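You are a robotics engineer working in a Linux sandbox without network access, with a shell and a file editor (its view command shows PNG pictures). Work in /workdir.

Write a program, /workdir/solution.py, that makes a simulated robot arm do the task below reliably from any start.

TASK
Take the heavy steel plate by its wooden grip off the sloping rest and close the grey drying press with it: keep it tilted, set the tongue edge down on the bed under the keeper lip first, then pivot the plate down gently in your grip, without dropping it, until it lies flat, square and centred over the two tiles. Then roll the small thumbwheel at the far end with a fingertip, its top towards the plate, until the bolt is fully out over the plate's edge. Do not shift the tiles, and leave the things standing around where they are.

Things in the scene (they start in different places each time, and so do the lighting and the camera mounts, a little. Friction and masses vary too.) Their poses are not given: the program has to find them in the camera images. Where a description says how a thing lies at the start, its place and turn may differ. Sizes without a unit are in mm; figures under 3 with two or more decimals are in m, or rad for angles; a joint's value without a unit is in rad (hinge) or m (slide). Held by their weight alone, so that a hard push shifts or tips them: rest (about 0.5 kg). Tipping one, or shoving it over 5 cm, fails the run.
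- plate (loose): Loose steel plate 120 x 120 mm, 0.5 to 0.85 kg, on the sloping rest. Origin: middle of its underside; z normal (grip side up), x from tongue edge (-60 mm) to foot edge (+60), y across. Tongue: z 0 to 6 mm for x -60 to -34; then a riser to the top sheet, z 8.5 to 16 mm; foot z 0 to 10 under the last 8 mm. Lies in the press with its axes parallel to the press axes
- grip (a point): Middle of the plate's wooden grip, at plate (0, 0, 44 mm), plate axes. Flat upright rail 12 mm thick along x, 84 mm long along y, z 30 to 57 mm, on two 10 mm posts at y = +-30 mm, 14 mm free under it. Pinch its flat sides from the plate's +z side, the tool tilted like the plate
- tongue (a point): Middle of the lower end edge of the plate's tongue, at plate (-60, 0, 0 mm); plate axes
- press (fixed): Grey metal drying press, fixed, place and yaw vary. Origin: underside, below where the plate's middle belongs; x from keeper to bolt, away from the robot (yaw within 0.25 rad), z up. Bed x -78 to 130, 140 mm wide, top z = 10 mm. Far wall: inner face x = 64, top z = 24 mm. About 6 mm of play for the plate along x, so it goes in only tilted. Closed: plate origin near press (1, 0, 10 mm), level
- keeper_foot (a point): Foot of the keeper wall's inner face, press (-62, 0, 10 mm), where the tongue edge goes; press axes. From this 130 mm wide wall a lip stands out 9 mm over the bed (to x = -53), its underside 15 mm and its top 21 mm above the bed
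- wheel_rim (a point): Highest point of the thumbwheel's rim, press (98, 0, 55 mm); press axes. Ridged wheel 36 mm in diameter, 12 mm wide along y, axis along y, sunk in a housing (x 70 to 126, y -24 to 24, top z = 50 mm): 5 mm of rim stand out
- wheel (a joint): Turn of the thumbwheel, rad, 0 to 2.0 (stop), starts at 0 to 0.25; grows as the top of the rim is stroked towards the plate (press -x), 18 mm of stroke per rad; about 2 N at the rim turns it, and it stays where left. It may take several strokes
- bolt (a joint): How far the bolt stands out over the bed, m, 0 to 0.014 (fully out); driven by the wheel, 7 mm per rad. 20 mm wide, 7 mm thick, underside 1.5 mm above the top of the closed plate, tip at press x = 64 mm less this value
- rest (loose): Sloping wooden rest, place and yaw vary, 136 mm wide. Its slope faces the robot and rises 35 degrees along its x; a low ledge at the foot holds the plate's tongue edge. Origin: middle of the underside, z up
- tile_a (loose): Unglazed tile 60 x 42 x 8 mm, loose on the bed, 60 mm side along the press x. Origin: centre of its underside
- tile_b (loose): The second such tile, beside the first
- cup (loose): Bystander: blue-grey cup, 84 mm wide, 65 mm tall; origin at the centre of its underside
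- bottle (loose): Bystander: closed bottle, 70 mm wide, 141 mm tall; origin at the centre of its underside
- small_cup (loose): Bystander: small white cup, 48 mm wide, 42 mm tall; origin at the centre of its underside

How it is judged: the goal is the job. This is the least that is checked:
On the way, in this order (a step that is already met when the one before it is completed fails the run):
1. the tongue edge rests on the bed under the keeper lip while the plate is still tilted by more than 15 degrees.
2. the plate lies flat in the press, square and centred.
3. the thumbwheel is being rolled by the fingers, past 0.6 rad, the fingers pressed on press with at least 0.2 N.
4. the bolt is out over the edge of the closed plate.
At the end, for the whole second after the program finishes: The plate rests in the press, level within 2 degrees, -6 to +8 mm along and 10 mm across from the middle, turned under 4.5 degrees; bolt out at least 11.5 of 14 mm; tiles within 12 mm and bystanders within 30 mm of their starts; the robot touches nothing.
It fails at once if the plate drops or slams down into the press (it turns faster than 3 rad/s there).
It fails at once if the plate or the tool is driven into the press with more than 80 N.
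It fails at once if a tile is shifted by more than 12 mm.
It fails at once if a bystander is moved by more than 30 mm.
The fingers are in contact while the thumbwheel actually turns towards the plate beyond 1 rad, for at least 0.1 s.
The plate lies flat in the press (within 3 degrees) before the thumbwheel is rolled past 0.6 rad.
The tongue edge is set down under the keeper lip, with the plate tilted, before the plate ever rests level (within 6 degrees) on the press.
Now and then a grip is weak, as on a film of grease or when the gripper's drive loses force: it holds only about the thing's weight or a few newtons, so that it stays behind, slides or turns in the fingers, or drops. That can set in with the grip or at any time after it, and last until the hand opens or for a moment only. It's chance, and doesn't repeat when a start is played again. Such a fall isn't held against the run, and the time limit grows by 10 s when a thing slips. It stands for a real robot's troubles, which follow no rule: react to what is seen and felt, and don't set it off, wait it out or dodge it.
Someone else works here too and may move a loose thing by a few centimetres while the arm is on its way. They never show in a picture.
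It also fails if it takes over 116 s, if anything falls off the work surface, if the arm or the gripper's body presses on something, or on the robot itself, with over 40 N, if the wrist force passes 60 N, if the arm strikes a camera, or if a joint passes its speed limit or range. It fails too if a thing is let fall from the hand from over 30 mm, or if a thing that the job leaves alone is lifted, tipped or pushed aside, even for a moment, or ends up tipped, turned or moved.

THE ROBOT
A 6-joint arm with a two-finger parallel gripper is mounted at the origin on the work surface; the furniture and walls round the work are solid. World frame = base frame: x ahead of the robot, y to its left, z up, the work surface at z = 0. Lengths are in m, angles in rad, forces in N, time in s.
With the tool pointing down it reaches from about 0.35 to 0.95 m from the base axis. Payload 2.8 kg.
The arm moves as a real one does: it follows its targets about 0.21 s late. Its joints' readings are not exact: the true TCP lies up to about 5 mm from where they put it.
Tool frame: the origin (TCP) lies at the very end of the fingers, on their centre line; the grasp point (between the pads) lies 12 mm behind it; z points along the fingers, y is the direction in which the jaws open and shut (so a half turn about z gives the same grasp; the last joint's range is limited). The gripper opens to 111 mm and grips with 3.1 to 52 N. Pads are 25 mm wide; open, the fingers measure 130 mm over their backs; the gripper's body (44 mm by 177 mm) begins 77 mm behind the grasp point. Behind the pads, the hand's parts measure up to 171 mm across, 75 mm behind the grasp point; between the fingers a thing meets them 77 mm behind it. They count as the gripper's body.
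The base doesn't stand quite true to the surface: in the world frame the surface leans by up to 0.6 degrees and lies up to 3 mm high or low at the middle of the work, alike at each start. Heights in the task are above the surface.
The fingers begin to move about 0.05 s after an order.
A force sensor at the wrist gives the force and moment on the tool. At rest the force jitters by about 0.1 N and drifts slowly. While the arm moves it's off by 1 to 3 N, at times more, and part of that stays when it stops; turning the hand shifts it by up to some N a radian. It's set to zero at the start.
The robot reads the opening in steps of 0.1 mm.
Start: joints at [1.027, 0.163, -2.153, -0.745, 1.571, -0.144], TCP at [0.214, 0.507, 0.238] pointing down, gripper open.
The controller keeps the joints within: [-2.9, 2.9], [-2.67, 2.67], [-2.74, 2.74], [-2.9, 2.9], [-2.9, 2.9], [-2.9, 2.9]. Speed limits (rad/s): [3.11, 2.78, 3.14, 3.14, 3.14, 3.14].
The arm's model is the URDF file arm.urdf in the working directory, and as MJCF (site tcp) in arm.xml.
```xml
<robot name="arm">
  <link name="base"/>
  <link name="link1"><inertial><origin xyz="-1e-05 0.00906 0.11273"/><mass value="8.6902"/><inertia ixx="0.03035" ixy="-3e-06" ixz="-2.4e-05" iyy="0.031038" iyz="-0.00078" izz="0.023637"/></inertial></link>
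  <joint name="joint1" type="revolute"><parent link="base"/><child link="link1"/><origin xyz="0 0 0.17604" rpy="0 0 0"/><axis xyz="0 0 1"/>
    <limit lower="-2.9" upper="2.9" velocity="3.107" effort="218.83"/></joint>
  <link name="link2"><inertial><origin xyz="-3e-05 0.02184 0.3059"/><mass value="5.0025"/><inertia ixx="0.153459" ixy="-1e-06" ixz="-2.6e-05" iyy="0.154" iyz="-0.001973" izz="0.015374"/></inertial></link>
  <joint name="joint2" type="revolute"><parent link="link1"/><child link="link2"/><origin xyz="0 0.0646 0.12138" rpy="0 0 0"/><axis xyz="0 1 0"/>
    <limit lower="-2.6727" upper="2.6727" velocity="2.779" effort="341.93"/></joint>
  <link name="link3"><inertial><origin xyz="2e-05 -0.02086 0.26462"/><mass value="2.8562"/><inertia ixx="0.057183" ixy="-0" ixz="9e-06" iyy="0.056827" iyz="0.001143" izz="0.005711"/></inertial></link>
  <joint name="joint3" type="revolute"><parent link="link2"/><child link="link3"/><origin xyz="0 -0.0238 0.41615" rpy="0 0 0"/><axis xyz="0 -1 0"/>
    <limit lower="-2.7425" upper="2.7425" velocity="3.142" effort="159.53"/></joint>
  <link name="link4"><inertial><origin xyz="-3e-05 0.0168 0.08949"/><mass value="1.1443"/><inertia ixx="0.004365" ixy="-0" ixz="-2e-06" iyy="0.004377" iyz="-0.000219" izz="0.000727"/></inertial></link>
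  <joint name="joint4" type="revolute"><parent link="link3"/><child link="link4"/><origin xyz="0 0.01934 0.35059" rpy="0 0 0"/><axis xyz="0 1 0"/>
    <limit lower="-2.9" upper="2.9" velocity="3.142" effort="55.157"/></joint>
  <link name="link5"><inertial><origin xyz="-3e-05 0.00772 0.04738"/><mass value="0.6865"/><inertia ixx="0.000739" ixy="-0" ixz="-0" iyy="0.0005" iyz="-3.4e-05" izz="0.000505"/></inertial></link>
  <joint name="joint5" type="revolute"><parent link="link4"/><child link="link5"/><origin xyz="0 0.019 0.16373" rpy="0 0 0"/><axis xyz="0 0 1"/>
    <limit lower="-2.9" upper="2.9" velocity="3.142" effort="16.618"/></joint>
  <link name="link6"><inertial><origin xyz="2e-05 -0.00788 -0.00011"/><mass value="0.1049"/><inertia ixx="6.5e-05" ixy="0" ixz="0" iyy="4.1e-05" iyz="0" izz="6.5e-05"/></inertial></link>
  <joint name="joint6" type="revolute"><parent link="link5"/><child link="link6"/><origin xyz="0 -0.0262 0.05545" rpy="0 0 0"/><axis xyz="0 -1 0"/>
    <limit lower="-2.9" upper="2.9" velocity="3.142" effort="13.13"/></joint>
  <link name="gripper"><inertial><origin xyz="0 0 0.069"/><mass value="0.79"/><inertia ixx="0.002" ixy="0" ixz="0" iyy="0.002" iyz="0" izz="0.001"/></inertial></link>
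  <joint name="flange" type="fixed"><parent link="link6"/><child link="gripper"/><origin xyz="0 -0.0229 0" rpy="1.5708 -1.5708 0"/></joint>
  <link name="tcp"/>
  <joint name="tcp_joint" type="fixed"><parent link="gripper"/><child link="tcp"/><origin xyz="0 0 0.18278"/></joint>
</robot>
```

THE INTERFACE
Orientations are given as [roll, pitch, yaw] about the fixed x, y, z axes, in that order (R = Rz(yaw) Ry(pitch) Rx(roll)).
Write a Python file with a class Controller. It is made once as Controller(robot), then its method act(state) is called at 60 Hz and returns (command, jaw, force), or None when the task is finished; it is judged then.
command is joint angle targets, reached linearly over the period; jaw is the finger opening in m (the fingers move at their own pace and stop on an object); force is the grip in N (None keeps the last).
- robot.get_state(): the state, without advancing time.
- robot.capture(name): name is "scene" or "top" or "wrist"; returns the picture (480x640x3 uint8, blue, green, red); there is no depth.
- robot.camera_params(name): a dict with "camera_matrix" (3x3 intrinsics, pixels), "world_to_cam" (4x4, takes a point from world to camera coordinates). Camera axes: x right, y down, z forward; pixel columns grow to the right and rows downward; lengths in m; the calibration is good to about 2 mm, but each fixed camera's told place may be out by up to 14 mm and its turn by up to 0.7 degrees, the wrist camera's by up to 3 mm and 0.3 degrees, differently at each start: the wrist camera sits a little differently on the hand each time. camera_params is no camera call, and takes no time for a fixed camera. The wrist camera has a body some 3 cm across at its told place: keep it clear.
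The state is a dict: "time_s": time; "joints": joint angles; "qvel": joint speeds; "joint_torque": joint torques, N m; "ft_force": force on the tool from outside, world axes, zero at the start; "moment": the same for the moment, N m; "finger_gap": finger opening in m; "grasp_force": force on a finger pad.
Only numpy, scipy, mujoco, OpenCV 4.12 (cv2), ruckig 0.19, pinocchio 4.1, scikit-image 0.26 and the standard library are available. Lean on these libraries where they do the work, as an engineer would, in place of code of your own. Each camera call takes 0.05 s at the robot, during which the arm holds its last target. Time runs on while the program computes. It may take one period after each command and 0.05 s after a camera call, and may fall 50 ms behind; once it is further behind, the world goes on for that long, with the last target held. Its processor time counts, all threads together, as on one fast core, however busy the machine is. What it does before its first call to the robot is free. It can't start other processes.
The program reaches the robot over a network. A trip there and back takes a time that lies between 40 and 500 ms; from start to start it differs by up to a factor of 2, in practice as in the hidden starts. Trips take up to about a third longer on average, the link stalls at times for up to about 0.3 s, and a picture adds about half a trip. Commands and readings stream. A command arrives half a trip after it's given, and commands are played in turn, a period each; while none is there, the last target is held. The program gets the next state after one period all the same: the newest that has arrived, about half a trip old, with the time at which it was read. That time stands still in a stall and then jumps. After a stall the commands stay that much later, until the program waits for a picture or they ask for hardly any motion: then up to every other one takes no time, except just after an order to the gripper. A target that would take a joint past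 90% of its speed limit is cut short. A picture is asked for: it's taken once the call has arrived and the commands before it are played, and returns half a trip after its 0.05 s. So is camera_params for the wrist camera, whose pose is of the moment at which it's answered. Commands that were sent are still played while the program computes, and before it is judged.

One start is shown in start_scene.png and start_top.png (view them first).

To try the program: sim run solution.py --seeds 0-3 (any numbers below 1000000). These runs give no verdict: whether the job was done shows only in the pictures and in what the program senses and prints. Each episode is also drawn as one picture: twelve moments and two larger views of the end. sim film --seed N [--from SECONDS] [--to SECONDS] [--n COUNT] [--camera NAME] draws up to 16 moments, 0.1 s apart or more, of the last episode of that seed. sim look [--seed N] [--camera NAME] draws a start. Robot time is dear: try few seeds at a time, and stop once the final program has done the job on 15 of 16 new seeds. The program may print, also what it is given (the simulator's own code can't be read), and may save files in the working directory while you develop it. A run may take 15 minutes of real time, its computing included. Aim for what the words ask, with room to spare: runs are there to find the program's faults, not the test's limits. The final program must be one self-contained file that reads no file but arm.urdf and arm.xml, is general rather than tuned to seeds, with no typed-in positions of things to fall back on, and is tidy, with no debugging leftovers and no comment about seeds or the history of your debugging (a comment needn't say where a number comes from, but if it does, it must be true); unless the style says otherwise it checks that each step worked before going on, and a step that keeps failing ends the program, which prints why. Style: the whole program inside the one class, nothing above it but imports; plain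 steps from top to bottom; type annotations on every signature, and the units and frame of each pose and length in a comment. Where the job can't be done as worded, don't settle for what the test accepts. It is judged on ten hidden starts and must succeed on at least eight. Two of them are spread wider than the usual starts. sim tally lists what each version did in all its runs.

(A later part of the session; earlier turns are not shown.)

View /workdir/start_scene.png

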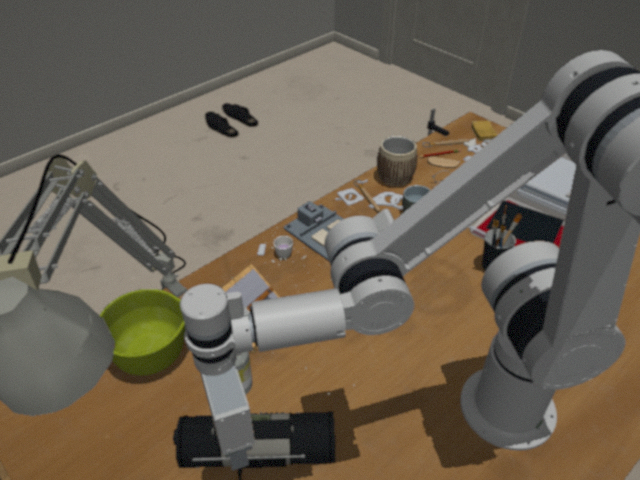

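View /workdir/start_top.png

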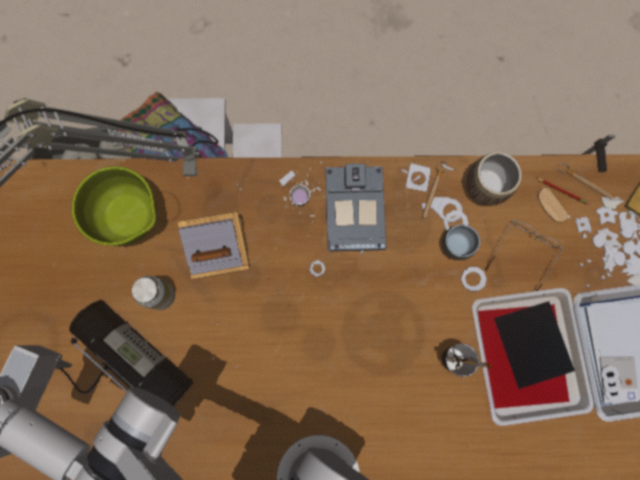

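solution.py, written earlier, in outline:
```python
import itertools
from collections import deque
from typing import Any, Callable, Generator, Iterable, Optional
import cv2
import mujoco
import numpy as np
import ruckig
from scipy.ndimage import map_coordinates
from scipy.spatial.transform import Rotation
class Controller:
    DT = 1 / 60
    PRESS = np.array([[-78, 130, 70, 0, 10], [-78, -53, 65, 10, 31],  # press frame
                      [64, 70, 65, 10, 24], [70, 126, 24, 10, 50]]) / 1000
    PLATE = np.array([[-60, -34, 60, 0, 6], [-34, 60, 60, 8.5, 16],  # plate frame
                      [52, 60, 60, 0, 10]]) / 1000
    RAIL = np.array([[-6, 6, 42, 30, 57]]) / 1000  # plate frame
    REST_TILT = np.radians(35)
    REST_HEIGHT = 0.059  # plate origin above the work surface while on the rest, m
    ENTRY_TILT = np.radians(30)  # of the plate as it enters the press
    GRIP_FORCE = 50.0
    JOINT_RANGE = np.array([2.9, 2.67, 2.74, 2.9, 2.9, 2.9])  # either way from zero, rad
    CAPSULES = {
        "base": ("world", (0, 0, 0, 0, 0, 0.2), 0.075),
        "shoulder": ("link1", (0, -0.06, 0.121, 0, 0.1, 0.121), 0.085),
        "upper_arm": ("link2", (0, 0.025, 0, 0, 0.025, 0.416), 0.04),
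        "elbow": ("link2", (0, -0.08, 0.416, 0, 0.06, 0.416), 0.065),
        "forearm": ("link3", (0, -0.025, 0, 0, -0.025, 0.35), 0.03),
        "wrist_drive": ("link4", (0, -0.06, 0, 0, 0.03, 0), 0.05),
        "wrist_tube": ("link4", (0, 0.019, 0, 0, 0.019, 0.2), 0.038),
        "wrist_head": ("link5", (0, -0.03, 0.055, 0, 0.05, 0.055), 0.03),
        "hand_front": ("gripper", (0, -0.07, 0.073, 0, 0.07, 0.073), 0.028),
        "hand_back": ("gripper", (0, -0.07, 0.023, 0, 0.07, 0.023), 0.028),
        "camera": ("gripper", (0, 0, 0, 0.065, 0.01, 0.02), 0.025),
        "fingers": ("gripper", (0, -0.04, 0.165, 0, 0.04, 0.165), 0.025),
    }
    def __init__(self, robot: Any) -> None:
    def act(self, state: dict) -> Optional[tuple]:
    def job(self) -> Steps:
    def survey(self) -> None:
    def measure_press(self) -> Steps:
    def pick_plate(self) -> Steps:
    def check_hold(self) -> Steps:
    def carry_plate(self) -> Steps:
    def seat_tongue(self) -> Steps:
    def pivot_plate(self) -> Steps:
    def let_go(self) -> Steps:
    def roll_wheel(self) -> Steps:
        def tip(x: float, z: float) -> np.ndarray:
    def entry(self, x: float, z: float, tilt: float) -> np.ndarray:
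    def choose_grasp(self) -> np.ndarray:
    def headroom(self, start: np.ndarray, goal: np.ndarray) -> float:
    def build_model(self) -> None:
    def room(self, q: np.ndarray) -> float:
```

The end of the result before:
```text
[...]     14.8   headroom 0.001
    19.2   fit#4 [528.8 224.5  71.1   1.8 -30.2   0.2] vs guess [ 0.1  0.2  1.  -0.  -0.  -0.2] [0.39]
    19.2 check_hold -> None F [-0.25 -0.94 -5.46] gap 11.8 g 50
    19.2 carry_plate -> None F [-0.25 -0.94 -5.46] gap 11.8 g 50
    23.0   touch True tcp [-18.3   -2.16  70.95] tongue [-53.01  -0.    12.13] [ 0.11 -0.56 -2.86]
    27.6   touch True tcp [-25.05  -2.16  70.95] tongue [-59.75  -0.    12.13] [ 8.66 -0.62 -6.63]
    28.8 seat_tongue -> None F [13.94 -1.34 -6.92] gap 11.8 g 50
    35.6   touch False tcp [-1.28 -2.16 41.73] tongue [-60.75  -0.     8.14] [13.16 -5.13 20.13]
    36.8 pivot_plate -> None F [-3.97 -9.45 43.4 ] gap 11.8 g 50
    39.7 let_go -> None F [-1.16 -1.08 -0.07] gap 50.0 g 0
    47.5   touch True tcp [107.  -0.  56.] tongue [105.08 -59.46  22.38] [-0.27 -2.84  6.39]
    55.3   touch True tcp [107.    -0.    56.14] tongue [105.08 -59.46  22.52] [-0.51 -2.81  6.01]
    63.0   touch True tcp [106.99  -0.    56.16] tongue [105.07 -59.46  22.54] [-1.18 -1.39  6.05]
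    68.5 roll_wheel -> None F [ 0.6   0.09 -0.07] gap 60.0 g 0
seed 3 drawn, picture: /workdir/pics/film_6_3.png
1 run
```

```bash
cd /workdir; cat > an.py <<'E'
import pickle,sys,numpy as np,cv2
from solution import Controller as Cn
np.set_printoptions(precision=2,suppress=True,linewidth=190)
c=Cn.__new__(Cn);c.build_model()
D=pickle.load(open(f'd/r_{sys.argv[1]}.pkl','rb'));L=D['L']
if len(sys.argv)==2:
    im=[cv2.putText(v['image'].copy(),'%d t=%.1f'%(i,v['t']),(10,460),0,1,(0,255,255),2) for i,v in enumerate(D['V'])][2:]
    im+=[im[0]*0]*(-len(im)%3)
    cv2.imwrite('m.png',np.vstack([np.hstack(im[i:i+3]) for i in range(0,len(im),3)]));sys.exit()
Pi=np.linalg.inv(D['press'])
for r in L[(L[:,0]>float(sys.argv[2]))&(L[:,0]<float(sys.argv[3]))][::int(sys.argv[4])]:
    a,b=Pi@c.fk(r[1:7]),Pi@c.fk(r[7:13]);p=b@D['held']
    print('%.2f'%r[0],a[:3,3]*1e3,b[:3,3]*1e3,'tng',(p@[-.06,0,0,1])[[0,2]]*1e3,'tilt %.1f'%np.degrees(np.arcsin(p[2,0])),Pi[:3,:3]@r[13:16],Pi[:3,:3]@r[16:19],'%.1f %.0f'%(r[19]*1e3,r[20]))
E
python an.py 518_211; python an.py 518_211 21 38 12; python an.py 518_211 45 59 10
```

View /workdir/m.png

```text
21.02 [-18.29  -2.16  71.82] [-11.46  -1.61  75.25] tng [-45.96  16.31] tilt 30.2 [-0.77 -0.65 -6.44] [-0.06  1.01 -0.01] 11.8 50
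21.22 [-18.29  -2.16  71.82] [-13.35  -2.18  73.87] tng [-47.74  14.87] tilt 30.3 [-0.33 -0.71 -5.93] [-0.06  1.   -0.01] 11.8 50
21.42 [-18.29  -2.16  71.82] [-16.87  -2.69  71.97] tng [-51.53  13.13] tilt 30.0 [-0.51 -0.88 -6.08] [-0.04  1.04 -0.01] 11.8 50
21.62 [-18.29  -2.16  71.82] [-17.89  -1.84  72.06] tng [-52.57  13.22] tilt 30.0 [-0.68 -1.28 -6.31] [-0.05  1.02 -0.01] 11.8 50
21.82 [-18.29  -2.16  71.82] [-18.12  -1.99  72.06] tng [-52.8   13.23] tilt 30.0 [-0.54 -0.68 -5.76] [-0.06  1.02 -0.03] 11.8 50
22.01 [-18.29  -2.16  71.72] [-18.18  -1.98  72.06] tng [-52.87  13.23] tilt 30.0 [-0.31 -1.05 -5.69] [-0.05  1.01 -0.  ] 11.8 50
22.21 [-18.29  -2.16  71.13] [-18.2   -2.17  72.04] tng [-52.89  13.2 ] tilt 30.0 [-0.35 -1.09 -6.15] [-0.05  1.01 -0.01] 11.8 50
22.42 [-18.29  -2.16  70.54] [-18.28  -2.2   71.82] tng [-52.98  13.  ] tilt 30.0 [-0.66 -0.98 -5.8 ] [-0.04  1.   -0.01] 11.8 50
22.62 [-18.29  -2.16  69.94] [-18.51  -2.25  71.29] tng [-53.26  12.5 ] tilt 29.9 [-0.37 -0.91 -5.87] [-0.05  1.   -0.01] 11.8 50
22.82 [-18.29  -2.16  69.34] [-18.54  -2.28  71.25] tng [-53.28  12.45] tilt 30.0 [-0.54 -0.92 -5.63] [-0.05  0.96 -0.  ] 11.8 50
23.02 [-18.29  -2.16  68.74] [-18.68  -2.33  70.98] tng [-53.39  12.16] tilt 30.0 [ 0.33 -0.6  -2.96] [-0.09  0.69  0.03] 11.8 50
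23.22 [-18.3   -2.16  70.95] [-18.81  -2.38  70.77] tng [-53.5   11.94] tilt 30.0 [0.96 0.24 1.75] [-0.14  0.2   0.12] 11.8 50
23.40 [-18.3   -2.16  70.95] [-18.95  -2.42  70.55] tng [-53.6  11.7] tilt 30.0 [2.   0.87 7.  ] [-0.16 -0.37  0.18] 11.8 50
23.60 [-18.3   -2.16  70.95] [-19.04  -2.47  70.48] tng [-53.63  11.59] tilt 30.1 [ 2.32  1.02 10.09] [-0.18 -0.69  0.21] 11.8 50
23.80 [-18.3   -2.16  70.95] [-19.09  -2.46  70.42] tng [-53.68  11.54] tilt 30.1 [ 2.56  1.34 10.78] [-0.18 -0.77  0.21] 11.8 50
24.00 [-18.3   -2.16  70.95] [-19.06  -2.47  70.43] tng [-53.66  11.54] tilt 30.1 [ 2.59  1.26 10.68] [-0.18 -0.77  0.22] 11.8 50
24.21 [-18.3   -2.16  70.95] [-19.02  -2.47  70.5 ] tng [-53.6   11.61] tilt 30.1 [ 2.55  1.34 10.76] [-0.18 -0.77  0.21] 11.8 50
24.42 [-18.59  -2.16  70.95] [-19.06  -2.46  70.46] tng [-53.65  11.57] tilt 30.1 [ 2.53  1.23 10.44] [-0.18 -0.76  0.21] 11.8 50
24.61 [-19.19  -2.16  70.95] [-19.05  -2.48  70.44] tng [-53.64  11.56] tilt 30.1 [ 2.34  1.49 10.61] [-0.17 -0.76  0.21] 11.8 50
24.80 [-19.79  -2.16  70.95] [-19.07  -2.45  70.47] tng [-53.66  11.58] tilt 30.1 [ 2.44  1.21 10.64] [-0.17 -0.77  0.22] 11.8 50
24.98 [-20.39  -2.16  70.95] [-19.05  -2.48  70.45] tng [-53.64  11.56] tilt 30.1 [ 2.43  1.25 10.37] [-0.18 -0.76  0.23] 11.8 50
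25.22 [-20.99  -2.16  70.95] [-19.04  -2.53  70.46] tng [-53.62  11.57] tilt 30.1 [ 2.71  1.99 10.64] [-0.   -0.74  0.27] 11.8 50
25.40 [-21.58  -2.16  70.95] [-19.04  -2.51  70.47] tng [-53.63  11.58] tilt 30.1 [ 2.24  2.13 10.71] [-0.   -0.74  0.28] 11.8 50
25.61 [-22.18  -2.16  70.95] [-19.17  -2.38  70.52] tng [-53.73  11.61] tilt 30.1 [ 1.15 -0.86  6.26] [-0.52 -0.21  0.03] 11.8 50
25.82 [-22.78  -2.16  70.95] [-19.21  -2.38  70.63] tng [-53.75  11.71] tilt 30.2 [ 1.2  -2.13  3.1 ] [-0.72  0.06 -0.07] 11.8 50
26.02 [-23.38  -2.16  70.95] [-20.76  -2.37  70.6 ] tng [-55.39  11.74] tilt 30.1 [ 1.42 -0.49  4.02] [-0.41 -0.14  0.08] 11.8 50
26.22 [-23.98  -2.16  70.95] [-21.71  -2.43  70.59] tng [-56.41  11.76] tilt 30.0 [ 1.58 -0.52  3.64] [-0.41 -0.12  0.08] 11.8 50
26.42 [-24.58  -2.16  70.95] [-22.43  -2.46  70.65] tng [-57.16  11.85] tilt 30.0 [ 1.38 -0.96  1.54] [-0.45  0.09  0.05] 11.8 50
26.60 [-25.18  -2.16  70.95] [-23.02  -2.44  70.74] tng [-57.76  11.94] tilt 30.0 [ 0.63 -1.06 -0.34] [-0.37  0.4   0.01] 11.8 50
26.82 [-25.77  -2.16  70.95] [-23.66  -2.11  71.03] tng [-58.4   12.23] tilt 30.0 [ 0.07 -1.24 -3.79] [-0.25  0.78 -0.01] 11.8 50
27.00 [-26.37  -2.16  70.95] [-24.04  -1.96  71.39] tng [-58.75  12.57] tilt 30.0 [ 0.3  -1.25 -6.22] [-0.07  0.87 -0.05] 11.8 50
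27.21 [-26.97  -2.16  70.95] [-24.37  -1.92  71.77] tng [-58.99  12.91] tilt 30.1 [ 2.2  -1.   -5.67] [-0.05  0.35 -0.16] 11.8 50
27.41 [-27.57  -2.16  70.95] [-24.8   -1.99  71.54] tng [-59.39  12.66] tilt 30.1 [ 6.04 -1.02 -5.08] [-0.01 -0.64 -0.28] 11.8 50
27.62 [-25.05  -2.16  70.95] [-25.1   -2.01  71.72] tng [-59.64  12.81] tilt 30.2 [ 9.48 -1.18 -6.89] [-0.06 -1.25 -0.34] 11.8 50
27.81 [-25.05  -2.16  70.95] [-25.38  -2.    71.88] tng [-59.89  12.95] tilt 30.2 [12.09 -1.28 -8.03] [-0.09 -1.84 -0.35] 11.8 50
28.00 [-25.05  -2.16  70.95] [-25.69  -2.02  72.02] tng [-60.16  13.07] tilt 30.2 [14.72 -1.41 -8.76] [-0.11 -2.35 -0.36] 11.8 50
28.22 [-25.05  -2.16  70.95] [-26.03  -2.1   72.19] tng [-60.46  13.22] tilt 30.3 [13.99 -1.67 -6.65] [-0.22 -2.31 -0.22] 11.8 50
28.39 [-25.05  -2.16  70.95] [-26.    -2.12  72.21] tng [-60.43  13.23] tilt 30.3 [13.87 -1.94 -6.73] [-0.22 -2.29 -0.23] 11.8 50
28.62 [-25.05  -2.16  70.95] [-26.02  -2.13  72.21] tng [-60.45  13.23] tilt 30.3 [13.77 -1.72 -6.92] [-0.22 -2.3  -0.22] 11.8 50
28.82 [-25.05  -2.16  70.95] [-26.01  -2.13  72.2 ] tng [-60.44  13.22] tilt 30.3 [13.83 -1.67 -6.9 ] [-0.23 -2.29 -0.22] 11.8 50
29.02 [-24.83  -2.16  70.82] [-26.02  -2.12  72.2 ] tng [-60.45  13.23] tilt 30.3 [13.85 -1.72 -6.91] [-0.21 -2.3  -0.22] 11.8 50
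29.22 [-23.97  -2.16  70.28] [-26.02  -2.11  72.19] tng [-60.45  13.22] tilt 30.3 [13.99 -1.9  -6.79] [-0.21 -2.29 -0.22] 11.8 50
29.42 [-22.49  -2.16  69.31] [-26.01  -2.11  72.23] tng [-60.43  13.25] tilt 30.3 [13.92 -1.78 -6.89] [-0.22 -2.28 -0.23] 11.8 50
29.61 [-20.85  -2.16  68.17] [-26.02  -2.14  72.14] tng [-60.46  13.17] tilt 30.3 [15.22 -1.63 -3.86] [-0.2  -2.78 -0.23] 11.8 50
29.82 [-19.24  -2.16  66.97] [-25.88  -2.05  71.43] tng [-60.68  12.67] tilt 29.9 [21.14  2.87  7.07] [ 0.44 -4.88  0.16] 11.8 50
30.01 [-17.67  -2.16  65.72] [-25.19  -1.45  70.69] tng [-61.04  12.56] tilt 28.9 [22.5  -3.4   5.36] [-0.73 -5.13 -0.38] 11.9 51
30.22 [-16.14  -2.16  64.43] [-24.03  -1.08  69.94] tng [-61.46  12.8 ] tilt 27.3 [22.63 -6.27  6.71] [-1.23 -5.35 -0.62] 11.9 51
30.42 [-14.65  -2.16  63.09] [-22.34  -1.    68.86] tng [-61.38  12.81] tilt 25.7 [22.75 -6.43  6.29] [-1.2  -5.3  -0.58] 11.9 51
30.62 [-13.2   -2.16  61.7 ] [-20.54  -0.88  67.7 ] tng [-61.19  12.81] tilt 24.0 [22.35 -6.13  6.76] [-1.23 -5.26 -0.54] 11.9 51
30.82 [-11.79  -2.16  60.27] [-18.78  -0.8   66.44] tng [-61.04  12.77] tilt 22.3 [22.55 -5.51  7.26] [-1.25 -5.22 -0.51] 11.9 50
31.02 [-10.43  -2.16  58.8 ] [-17.09  -0.68  65.1 ] tng [-60.92  12.71] tilt 20.6 [22.02 -5.3   7.66] [-1.27 -5.15 -0.48] 11.8 50
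31.20 [-9.11 -2.16 57.28] [-15.57  -0.61  63.84] tng [-60.8   12.67] tilt 19.1 [21.7  -5.24  8.48] [-1.31 -5.05 -0.46] 11.8 50
31.42 [-7.84 -2.16 55.72] [-13.83  -0.55  62.27] tng [-60.69  12.57] tilt 17.2 [21.07 -5.53  9.03] [-1.39 -4.87 -0.42] 11.8 50
31.62 [-6.61 -2.16 54.13] [-12.25  -0.47  60.8 ] tng [-60.56  12.51] tilt 15.5 [20.4  -5.48 10.27] [-1.49 -4.64 -0.39] 11.8 50
31.81 [-5.43 -2.16 52.49] [-10.83  -0.36  59.32] tng [-60.5   12.43] tilt 13.9 [19.23 -5.71 11.39] [-1.57 -4.35 -0.36] 11.8 50
31.99 [-4.3  -2.16 50.82] [-9.51 -0.29 57.86] tng [-60.44  12.35] tilt 12.3 [18.45 -5.75 12.79] [-1.63 -4.04 -0.33] 11.8 50
32.20 [-3.23 -2.16 49.12] [-8.09 -0.17 56.13] tng [-60.42  12.23] tilt 10.5 [17.08 -5.59 14.  ] [-1.65 -3.67 -0.31] 11.8 50
32.42 [-2.23 -2.16 47.43] [-6.66 -0.01 54.31] tng [-60.39  12.12] tilt 8.7 [16.32 -5.78 16.34] [-1.69 -3.25 -0.26] 11.8 50
32.59 [-1.56 -2.16 46.23] [-5.55  0.13 52.75] tng [-60.37  11.99] tilt 7.2 [16.02 -6.   16.24] [-1.63 -3.03 -0.28] 11.8 50
32.79 [-1.3  -2.16 45.74] [-4.35  0.28 50.94] tng [-60.37  11.85] tilt 5.4 [15.45 -5.15 17.27] [-1.6  -2.81 -0.27] 11.8 50
33.02 [-1.28 -2.16 45.72] [-3.11  0.42 48.85] tng [-60.41  11.67] tilt 3.5 [14.15 -5.44 18.32] [-1.58 -2.38 -0.22] 11.8 50
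33.22 [-1.28 -2.16 45.72] [-2.18  0.51 47.31] tng [-60.42  11.62] tilt 2.0 [13.55 -5.38 17.7 ] [-1.54 -2.11 -0.17] 11.8 50
33.40 [-1.28 -2.16 45.72] [-1.67  0.59 46.38] tng [-60.45  11.58] tilt 1.2 [13.67 -5.6  18.42] [-1.53 -1.98 -0.16] 11.8 50
33.60 [-1.28 -2.16 45.72] [-1.45  0.61 45.98] tng [-60.45  11.55] tilt 0.8 [13.27 -5.47 18.99] [-1.54 -1.89 -0.16] 11.8 50
33.81 [-1.28 -2.16 45.72] [-1.44  0.63 45.89] tng [-60.48  11.54] tilt 0.7 [13.41 -5.49 19.8 ] [-1.57 -1.84 -0.16] 11.8 50
33.99 [-1.28 -2.16 45.72] [-1.41  0.64 45.89] tng [-60.46  11.55] tilt 0.7 [12.93 -5.39 19.95] [-1.59 -1.82 -0.15] 11.8 50
34.21 [-1.28 -2.16 45.66] [-1.4   0.61 45.89] tng [-60.45  11.55] tilt 0.7 [13.36 -5.35 20.16] [-1.57 -1.82 -0.15] 11.8 50
34.42 [-1.28 -2.16 45.09] [-1.4   0.6  45.89] tng [-60.45  11.55] tilt 0.7 [13.3  -5.22 19.87] [-1.57 -1.82 -0.16] 11.8 50
34.58 [-1.28 -2.16 44.49] [-1.39  0.63 45.88] tng [-60.45  11.55] tilt 0.7 [12.88 -5.62 20.24] [-1.57 -1.82 -0.15] 11.8 50
34.81 [-1.28 -2.16 43.89] [-1.39  0.61 45.87] tng [-60.45  11.54] tilt 0.7 [13.15 -5.42 20.04] [-1.57 -1.81 -0.16] 11.8 50
35.02 [-1.28 -2.16 43.3 ] [-1.42  0.63 45.87] tng [-60.47  11.54] tilt 0.7 [12.98 -5.5  20.15] [-1.58 -1.81 -0.16] 11.8 50
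35.19 [-1.28 -2.16 42.7 ] [-1.37  0.62 45.91] tng [-60.42  11.57] tilt 0.7 [13.04 -5.81 20.18] [-1.57 -1.83 -0.15] 11.8 50
35.41 [-1.28 -2.16 42.11] [-1.4   0.59 45.89] tng [-60.45  11.55] tilt 0.7 [13.1  -5.33 19.98] [-1.58 -1.82 -0.16] 11.8 50
35.61 [-1.28 -2.16 41.73] [-1.42  0.63 45.87] tng [-60.47  11.53] tilt 0.7 [12.83 -5.28 20.24] [-1.57 -1.82 -0.16] 11.8 50
35.79 [-1.28 -2.16 41.73] [-1.43  0.62 45.85] tng [-60.48  11.52] tilt 0.7 [13.23 -5.57 20.17] [-1.57 -1.82 -0.16] 11.8 50
36.01 [-1.28 -2.16 41.73] [-1.4   0.6  45.86] tng [-60.46  11.53] tilt 0.7 [13.05 -5.56 20.09] [-1.59 -1.82 -0.15] 11.8 50
36.22 [-1.28 -2.16 41.73] [-1.26  0.75 45.8 ] tng [-60.29  11.43] tilt 0.7 [-4.36 -8.81 40.94] [-2.21  1.58 -0.09] 11.8 50
36.42 [-1.28 -2.16 41.73] [-1.2   0.86 45.8 ] tng [-60.22  11.42] tilt 0.8 [-6.08 -8.8  43.21] [-2.23  1.93 -0.05] 11.8 50
36.59 [-1.28 -2.16 41.73] [-1.22  0.97 45.75] tng [-60.25  11.37] tilt 0.8 [-4.24 -8.93 43.46] [-2.11  1.33 -0.07] 11.8 50
36.80 [-1.28 -2.16 41.73] [-1.21  0.97 45.74] tng [-60.23  11.37] tilt 0.8 [-4.06 -9.11 43.37] [-2.1   1.34 -0.06] 11.8 50
36.99 [-1.28 -2.16 41.73] [-1.19  0.99 45.77] tng [-60.22  11.39] tilt 0.8 [-4.04 -9.28 43.38] [-2.1   1.34 -0.06] 11.8 50
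37.21 [-1.28 -2.16 41.73] [-1.23  0.99 45.75] tng [-60.25  11.37] tilt 0.8 [-4.22 -8.99 43.37] [-2.1   1.34 -0.07] 11.8 50
37.42 [-1.28 -2.16 41.73] [-1.42  1.15 45.49] tng [-60.48  11.17] tilt 0.7 [ 8.35 -1.34  6.87] [-0.18 -1.46 -0.03] 12.3 3
37.62 [-1.28 -2.16 41.73] [-3.63  1.7  42.18] tng [-62.98   8.38] tilt 0.2 [-0.34 -1.1  -0.36] [-0.01  0.01 -0.  ] 33.2 0
37.82 [-1.27 -2.14 46.58] [-3.83 -1.19 40.88] tng [-63.35   7.39] tilt -0.1 [-0.95 -0.95 -0.13] [-0.05  0.04 -0.01] 49.5 0
45.02 [107.    -0.    60.21] [107.03  -0.02  61.06] tng [105.11  27.45] tilt 0.0 [-0.13 -0.49 -0.06] [-0.01 -0.01 -0.  ] 0.5 0
45.18 [107.    -0.    59.72] [107.    -0.04  61.01] tng [105.09  27.4 ] tilt 0.0 [ 0.07 -0.69 -0.1 ] [-0.02 -0.   -0.  ] 0.5 0
45.35 [107.    -0.    59.22] [106.97  -0.01  60.97] tng [105.05  27.35] tilt 0.0 [ 0.01 -0.58 -0.09] [-0.01 -0.   -0.  ] 0.5 0
45.52 [107.    -0.    58.72] [106.91  -0.02  60.74] tng [104.99  27.13] tilt 0.0 [-0.01 -0.38  0.01] [-0.02  0.   -0.  ] 0.5 0
45.68 [107.    -0.    58.22] [107.09  -0.    60.42] tng [105.19  26.8 ] tilt 0.0 [ 0.23 -0.84 -0.18] [-0.02 -0.01  0.  ] 0.5 0
45.84 [107.    -0.    57.72] [107.02  -0.01  59.91] tng [105.1   26.29] tilt 0.0 [ 0.13 -0.45 -0.28] [-0.02 -0.   -0.  ] 0.5 0
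46.02 [107.    -0.    57.22] [107.    -0.03  59.39] tng [105.08  25.77] tilt 0.0 [ 0.32 -0.54 -0.16] [-0.01  0.    0.  ] 0.5 0
46.17 [107.    -0.    56.72] [106.97  -0.03  58.9 ] tng [105.05  25.28] tilt 0.0 [ 0.15 -0.64 -0.11] [-0.02 -0.02 -0.  ] 0.5 0
46.34 [107.    -0.    56.23] [106.96  -0.06  58.38] tng [105.04  24.76] tilt 0.0 [-0.05 -0.37 -0.08] [-0.02 -0.   -0.  ] 0.5 0
46.52 [107.    -0.    55.73] [106.93  -0.01  57.86] tng [105.01  24.25] tilt 0.0 [ 0.09 -0.96 -0.16] [-0.01  0.   -0.  ] 0.5 0
46.68 [107.    -0.    55.23] [106.95  -0.06  57.39] tng [105.03  23.77] tilt 0.0 [ 0.3  -0.69 -0.14] [-0.01 -0.01  0.  ] 0.5 0
46.83 [107.    -0.    54.73] [106.93  -0.04  56.92] tng [105.01  23.31] tilt 0.0 [ 0.19 -0.56  0.04] [-0.02 -0.01  0.01] 0.5 0
46.99 [107.    -0.    54.23] [106.9   -0.04  56.42] tng [104.98  22.81] tilt 0.0 [ 0.1  -0.78  0.57] [-0.01  0.01 -0.01] 0.5 0
47.18 [107.    -0.    53.73] [107.3    0.    56.29] tng [105.42  22.66] tilt 0.0 [-0.5  -1.69  2.18] [-0.19  0.23 -0.01] 0.5 1
47.35 [107.    -0.    53.23] [107.74   0.03  56.12] tng [105.88  22.49] tilt 0.0 [-0.45 -2.44  4.49] [-0.4   0.17  0.01] 0.5 2
47.52 [107.  -0.  56.] [108.     0.07  55.99] tng [106.19  22.34] tilt 0.0 [-0.17 -3.16  7.91] [-0.57  0.14  0.02] 0.5 4
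47.67 [107.  -0.  56.] [108.25   0.1   55.91] tng [106.47  22.25] tilt 0.0 [-0.03 -4.01  9.73] [-0.71  0.1   0.01] 0.5 5
47.85 [107.  -0.  56.] [108.68   0.07  55.84] tng [106.94  22.19] tilt 0.0 [ 0.4  -4.04 10.42] [-0.7   0.09  0.02] 0.5 5
48.02 [107.  -0.  56.] [109.15   0.13  55.69] tng [107.45  22.06] tilt 0.0 [ 0.67 -4.11 11.65] [-0.73  0.01  0.03] 0.5 6
48.17 [107.  -0.  56.] [109.2    0.09  55.7 ] tng [107.5   22.05] tilt 0.0 [ 0.86 -3.96 12.42] [-0.74 -0.02  0.02] 0.5 6
48.34 [107.  -0.  56.] [109.18   0.1   55.68] tng [107.48  22.04] tilt 0.0 [ 0.64 -3.91 12.21] [-0.75 -0.02  0.02] 0.5 6
48.52 [107.  -0.  56.] [109.2    0.09  55.71] tng [107.5   22.07] tilt 0.0 [ 0.84 -3.95 12.48] [-0.75 -0.02  0.02] 0.5 6
48.67 [106.98  -0.    56.  ] [109.17   0.12  55.67] tng [107.47  22.03] tilt 0.0 [ 0.74 -4.17 12.28] [-0.75 -0.03  0.03] 0.5 6
48.85 [105.35  -0.    56.  ] [109.18   0.1   55.69] tng [107.48  22.06] tilt 0.0 [ 0.98 -3.93 12.44] [-0.75 -0.03  0.04] 0.5 6
49.01 [103.36  -0.    56.  ] [109.17   0.11  55.69] tng [107.46  22.05] tilt 0.0 [ 0.67 -3.9  12.64] [-0.74 -0.02  0.03] 0.5 6
49.17 [101.37  -0.    56.  ] [109.19   0.11  55.69] tng [107.49  22.05] tilt 0.0 [ 0.78 -4.08 12.58] [-0.74 -0.02  0.02] 0.5 6
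49.34 [99.39 -0.   56.  ] [109.18   0.12  55.7 ] tng [107.48  22.06] tilt 0.0 [ 0.82 -4.09 12.46] [-0.75 -0.03  0.02] 0.5 6
49.52 [97.4 -0.  56. ] [109.18   0.13  55.69] tng [107.49  22.05] tilt 0.0 [ 0.88 -4.01 12.29] [-0.74 -0.02  0.03] 0.5 6
49.67 [95.41 -0.   56.  ] [109.18   0.12  55.69] tng [107.48  22.05] tilt 0.0 [ 1.1  -3.85 12.52] [-0.75 -0.02  0.02] 0.5 6
49.83 [93.42 -0.   56.  ] [108.24  -0.05  55.88] tng [106.59  22.21] tilt 0.1 [ 3.32 -1.55 11.85] [-0.2  -0.51  0.  ] 0.5 6
50.01 [91.44 -0.   56.  ] [106.18  -0.27  56.06] tng [104.53  22.36] tilt 0.1 [ 2.26  3.45 11.13] [ 0.81 -0.34 -0.02] 0.5 6
50.17 [89.45 -0.   56.  ] [104.33  -0.39  56.01] tng [102.68  22.27] tilt 0.1 [ 1.36  6.11 11.78] [ 1.35 -0.12 -0.05] 0.5 6
50.35 [88.  0. 56.] [102.25  -0.59  55.99] tng [100.59  22.2 ] tilt 0.2 [ 1.4   7.79 10.93] [ 1.64 -0.28 -0.04] 0.5 5
50.51 [88.   -0.   57.44] [100.5   -0.76  56.  ] tng [98.84 22.17] tilt 0.2 [ 2.33  8.66 10.32] [ 1.88 -0.38 -0.01] 0.5 5
50.67 [88.   -0.   60.86] [98.56 -0.84 56.01] tng [96.85 22.11] tilt 0.3 [ 1.6  10.6  10.55] [ 2.25 -0.16 -0.02] 0.5 5
50.85 [88.52 -0.   61.  ] [96.59 -1.2  55.99] tng [94.84 22.09] tilt 0.3 [ 1.88 10.08 10.21] [ 2.18 -0.36  0.02] 0.5 5
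51.01 [95.88 -0.   61.  ] [95.12 -1.47 55.96] tng [93.36 22.06] tilt 0.3 [ 2.34 10.05 10.03] [ 2.19 -0.44  0.04] 0.5 5
51.18 [105.25  -0.    61.  ] [94.1  -1.98 56.45] tng [92.28 22.61] tilt 0.2 [0.89 0.22 0.81] [ 0.12 -0.13  0.01] 0.5 0
51.34 [107.  -0.  61.] [91.67 -2.86 58.34] tng [89.66 24.64] tilt 0.1 [-0.04 -0.64 -0.18] [-0.03  0.01 -0.01] 0.5 0
51.52 [107.  -0.  61.] [90.49 -1.98 60.97] tng [88.49 27.29] tilt 0.1 [ 0.26 -0.68  0.13] [-0.01 -0.01  0.  ] 0.5 0
51.68 [107.  -0.  61.] [92.17 -1.1  61.46] tng [90.1  27.88] tilt -0.0 [-0.06 -1.07 -0.17] [-0.03  0.03 -0.  ] 0.5 0
51.84 [107.  -0.  61.] [102.23   0.88  64.57] tng [100.46  30.9 ] tilt 0.1 [ 0.6  -0.36  0.36] [-0.01 -0.03  0.  ] 0.5 0
52.01 [107.  -0.  61.] [104.86   1.39  61.18] tng [103.03  27.58] tilt 0.0 [ 0.08 -0.26  0.21] [-0.01 -0.   -0.01] 0.5 0
52.18 [107.  -0.  61.] [105.99   1.6   61.05] tng [104.21  27.45] tilt 0.0 [ 0.11 -0.45  0.25] [-0.01 -0.   -0.01] 0.5 0
52.35 [107.  -0.  61.] [106.4    1.7   61.33] tng [104.65  27.72] tilt 0.0 [ 0.25 -0.53 -0.09] [-0.01  0.   -0.  ] 0.5 0
52.52 [107.  -0.  61.] [106.52   1.72  61.39] tng [104.77  27.78] tilt 0.0 [ 0.12 -0.24  0.06] [-0.01  0.   -0.  ] 0.5 0
52.68 [107.    -0.    60.81] [106.84   0.82  61.39] tng [105.02  27.79] tilt 0.0 [ 0.19 -0.47  0.26] [-0.02 -0.01  0.  ] 0.5 0
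52.84 [107.    -0.    60.31] [106.8    0.06  60.57] tng [104.87  26.97] tilt -0.0 [ 0.31 -0.77 -0.13] [-0.01  0.   -0.  ] 0.5 0
53.01 [107.    -0.    59.81] [106.81  -0.1   60.46] tng [104.87  26.87] tilt -0.0 [ 0.38 -0.63  0.06] [ 0.   -0.01 -0.01] 0.5 0
53.18 [107.    -0.    59.32] [106.82  -0.11  60.49] tng [104.88  26.89] tilt -0.0 [ 0.06 -0.44 -0.2 ] [-0.02 -0.01 -0.  ] 0.5 0
53.34 [107.    -0.    58.82] [106.85  -0.14  60.5 ] tng [104.91  26.9 ] tilt -0.0 [ 0.28 -0.67 -0.12] [-0.02  0.    0.  ] 0.5 0
53.52 [107.    -0.    58.32] [106.81  -0.14  60.38] tng [104.86  26.79] tilt -0.0 [ 0.01 -0.81 -0.15] [-0.02 -0.   -0.01] 0.5 0
53.67 [107.    -0.    57.82] [106.34  -0.23  59.14] tng [104.34  25.57] tilt -0.0 [ 0.25 -0.55 -0.01] [-0.01 -0.01  0.  ] 0.5 0
53.85 [107.    -0.    57.32] [106.19  -0.27  58.6 ] tng [104.15  25.05] tilt -0.0 [ 0.16 -0.65  0.05] [-0.01 -0.   -0.  ] 0.5 0
54.00 [107.    -0.    56.82] [106.    -0.32  58.07] tng [103.94  24.53] tilt -0.0 [ 0.04 -0.88  0.1 ] [-0.   -0.02 -0.01] 0.5 0
54.17 [107.    -0.    56.32] [106.44  -0.19  57.99] tng [104.45  24.42] tilt -0.0 [ 0.1  -0.72  0.28] [-0.02 -0.01 -0.01] 0.5 0
54.33 [107.    -0.    55.83] [106.71  -0.16  57.79] tng [104.75  24.2 ] tilt -0.0 [ 0.33 -0.3   0.18] [-0.02 -0.01 -0.  ] 0.5 0
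54.51 [107.    -0.    55.33] [106.82  -0.13  57.39] tng [104.88  23.8 ] tilt -0.0 [ 0.35 -0.87  0.18] [-0.01  0.   -0.  ] 0.5 0
54.67 [107.    -0.    54.83] [106.88  -0.13  56.92] tng [104.94  23.33] tilt -0.0 [ 0.26 -0.66  0.45] [-0.01 -0.   -0.  ] 0.5 0
54.83 [107.    -0.    54.33] [106.89  -0.12  56.49] tng [104.96  22.89] tilt -0.0 [ 0.41 -0.43  0.26] [-0.01  0.    0.  ] 0.5 0
55.02 [107.    -0.    53.83] [107.33  -0.07  56.37] tng [105.44  22.77] tilt 0.0 [-0.97 -1.27  2.17] [-0.19  0.26  0.  ] 0.5 1
55.18 [107.    -0.    53.33] [107.73  -0.01  56.21] tng [105.88  22.59] tilt 0.0 [-0.51 -2.4   4.5 ] [-0.42  0.21  0.02] 0.5 2
55.35 [107.    -0.    56.14] [108.01   0.    56.06] tng [106.19  22.43] tilt 0.0 [-0.38 -3.38  8.17] [-0.59  0.18  0.03] 0.5 4
55.49 [107.    -0.    56.14] [108.22   0.04  55.99] tng [106.44  22.35] tilt 0.0 [-0.11 -4.02  9.78] [-0.72  0.15  0.03] 0.5 5
55.67 [107.    -0.    56.14] [108.63   0.05  55.91] tng [106.88  22.26] tilt 0.0 [ 0.16 -4.83 11.06] [-0.9   0.11  0.03] 0.5 5
55.84 [107.    -0.    56.14] [109.18   0.12  55.89] tng [107.47  22.23] tilt 0.0 [ 0.55 -6.02 11.92] [-1.18  0.    0.04] 0.5 6
56.02 [107.    -0.    56.14] [109.18   0.12  55.83] tng [107.47  22.18] tilt 0.0 [ 0.75 -6.12 11.96] [-1.19 -0.04  0.05] 0.5 6
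56.17 [107.    -0.    56.14] [109.16   0.14  55.83] tng [107.45  22.18] tilt 0.0 [ 0.73 -5.89 12.32] [-1.2  -0.04  0.05] 0.5 6
56.34 [107.    -0.    56.14] [109.16   0.14  55.82] tng [107.45  22.16] tilt 0.0 [ 0.54 -6.09 12.15] [-1.19 -0.03  0.05] 0.5 6
56.52 [106.93  -0.    56.14] [109.17   0.13  55.82] tng [107.46  22.17] tilt 0.0 [ 0.86 -6.07 12.28] [-1.2  -0.02  0.05] 0.5 6
56.68 [105.15  -0.    56.14] [109.16   0.16  55.83] tng [107.45  22.18] tilt 0.0 [ 0.77 -6.23 12.2 ] [-1.19 -0.03  0.04] 0.5 6
56.85 [103.16  -0.    56.14] [109.16   0.17  55.83] tng [107.46  22.17] tilt 0.0 [ 0.65 -6.1  12.46] [-1.19 -0.03  0.06] 0.5 6
57.01 [101.17  -0.    56.14] [109.17   0.11  55.82] tng [107.46  22.16] tilt 0.0 [ 0.81 -6.17 12.21] [-1.19 -0.04  0.04] 0.5 6
57.18 [99.19 -0.   56.14] [109.16   0.13  55.79] tng [107.45  22.13] tilt 0.0 [ 0.64 -6.07 12.42] [-1.19 -0.03  0.05] 0.5 6
57.35 [97.2  -0.   56.14] [109.18   0.12  55.85] tng [107.48  22.19] tilt 0.0 [ 0.54 -5.98 12.02] [-1.19 -0.03  0.05] 0.5 6
57.52 [95.21 -0.   56.14] [109.1    0.11  55.81] tng [107.39  22.16] tilt 0.0 [ 2.16 -5.97 12.47] [-1.13 -0.36  0.04] 0.5 6
57.68 [93.22 -0.   56.14] [107.7   -0.06  55.99] tng [106.03  22.31] tilt 0.1 [ 2.9  -2.68 11.43] [-0.41 -0.39  0.02] 0.5 6
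57.83 [91.24 -0.   56.14] [105.89  -0.21  56.02] tng [104.22  22.29] tilt 0.1 [ 1.37  1.35 11.48] [ 0.32 -0.16 -0.01] 0.5 6
57.99 [89.25 -0.   56.14] [104.04  -0.28  55.99] tng [102.37  22.2 ] tilt 0.2 [ 1.99  3.05 11.21] [ 0.65 -0.21 -0.01] 0.5 6
58.17 [88.    0.   56.14] [102.06  -0.47  56.04] tng [100.38  22.2 ] tilt 0.2 [ 2.31  4.72 10.56] [ 1.   -0.42 -0.02] 0.5 5
58.32 [88.   -0.   58.13] [100.42  -0.55  56.03] tng [98.74 22.13] tilt 0.3 [ 1.66  5.82 10.98] [ 1.3  -0.23 -0.01] 0.5 5
58.51 [88.   -0.   60.98] [98.16 -0.66 55.98] tng [96.43 22.02] tilt 0.3 [1.82 7.54 9.9 ] [ 1.61 -0.28  0.  ] 0.5 5
58.67 [89.23 -0.   61.  ] [96.38 -0.91 56.01] tng [94.61 22.02] tilt 0.4 [2.5  8.63 9.47] [ 1.84 -0.45  0.02] 0.5 5
58.84 [98.04 -0.   61.  ] [94.84 -0.97 56.07] tng [93.06 22.03] tilt 0.4 [ 1.21 10.25  9.62] [ 2.12 -0.25  0.03] 0.5 5
58.99 [106.17  -0.    61.  ] [93.9  -1.47 56.43] tng [92.05 22.45] tilt 0.4 [1.03 0.05 0.68] [ 0.09 -0.13 -0.01] 0.5 0
```

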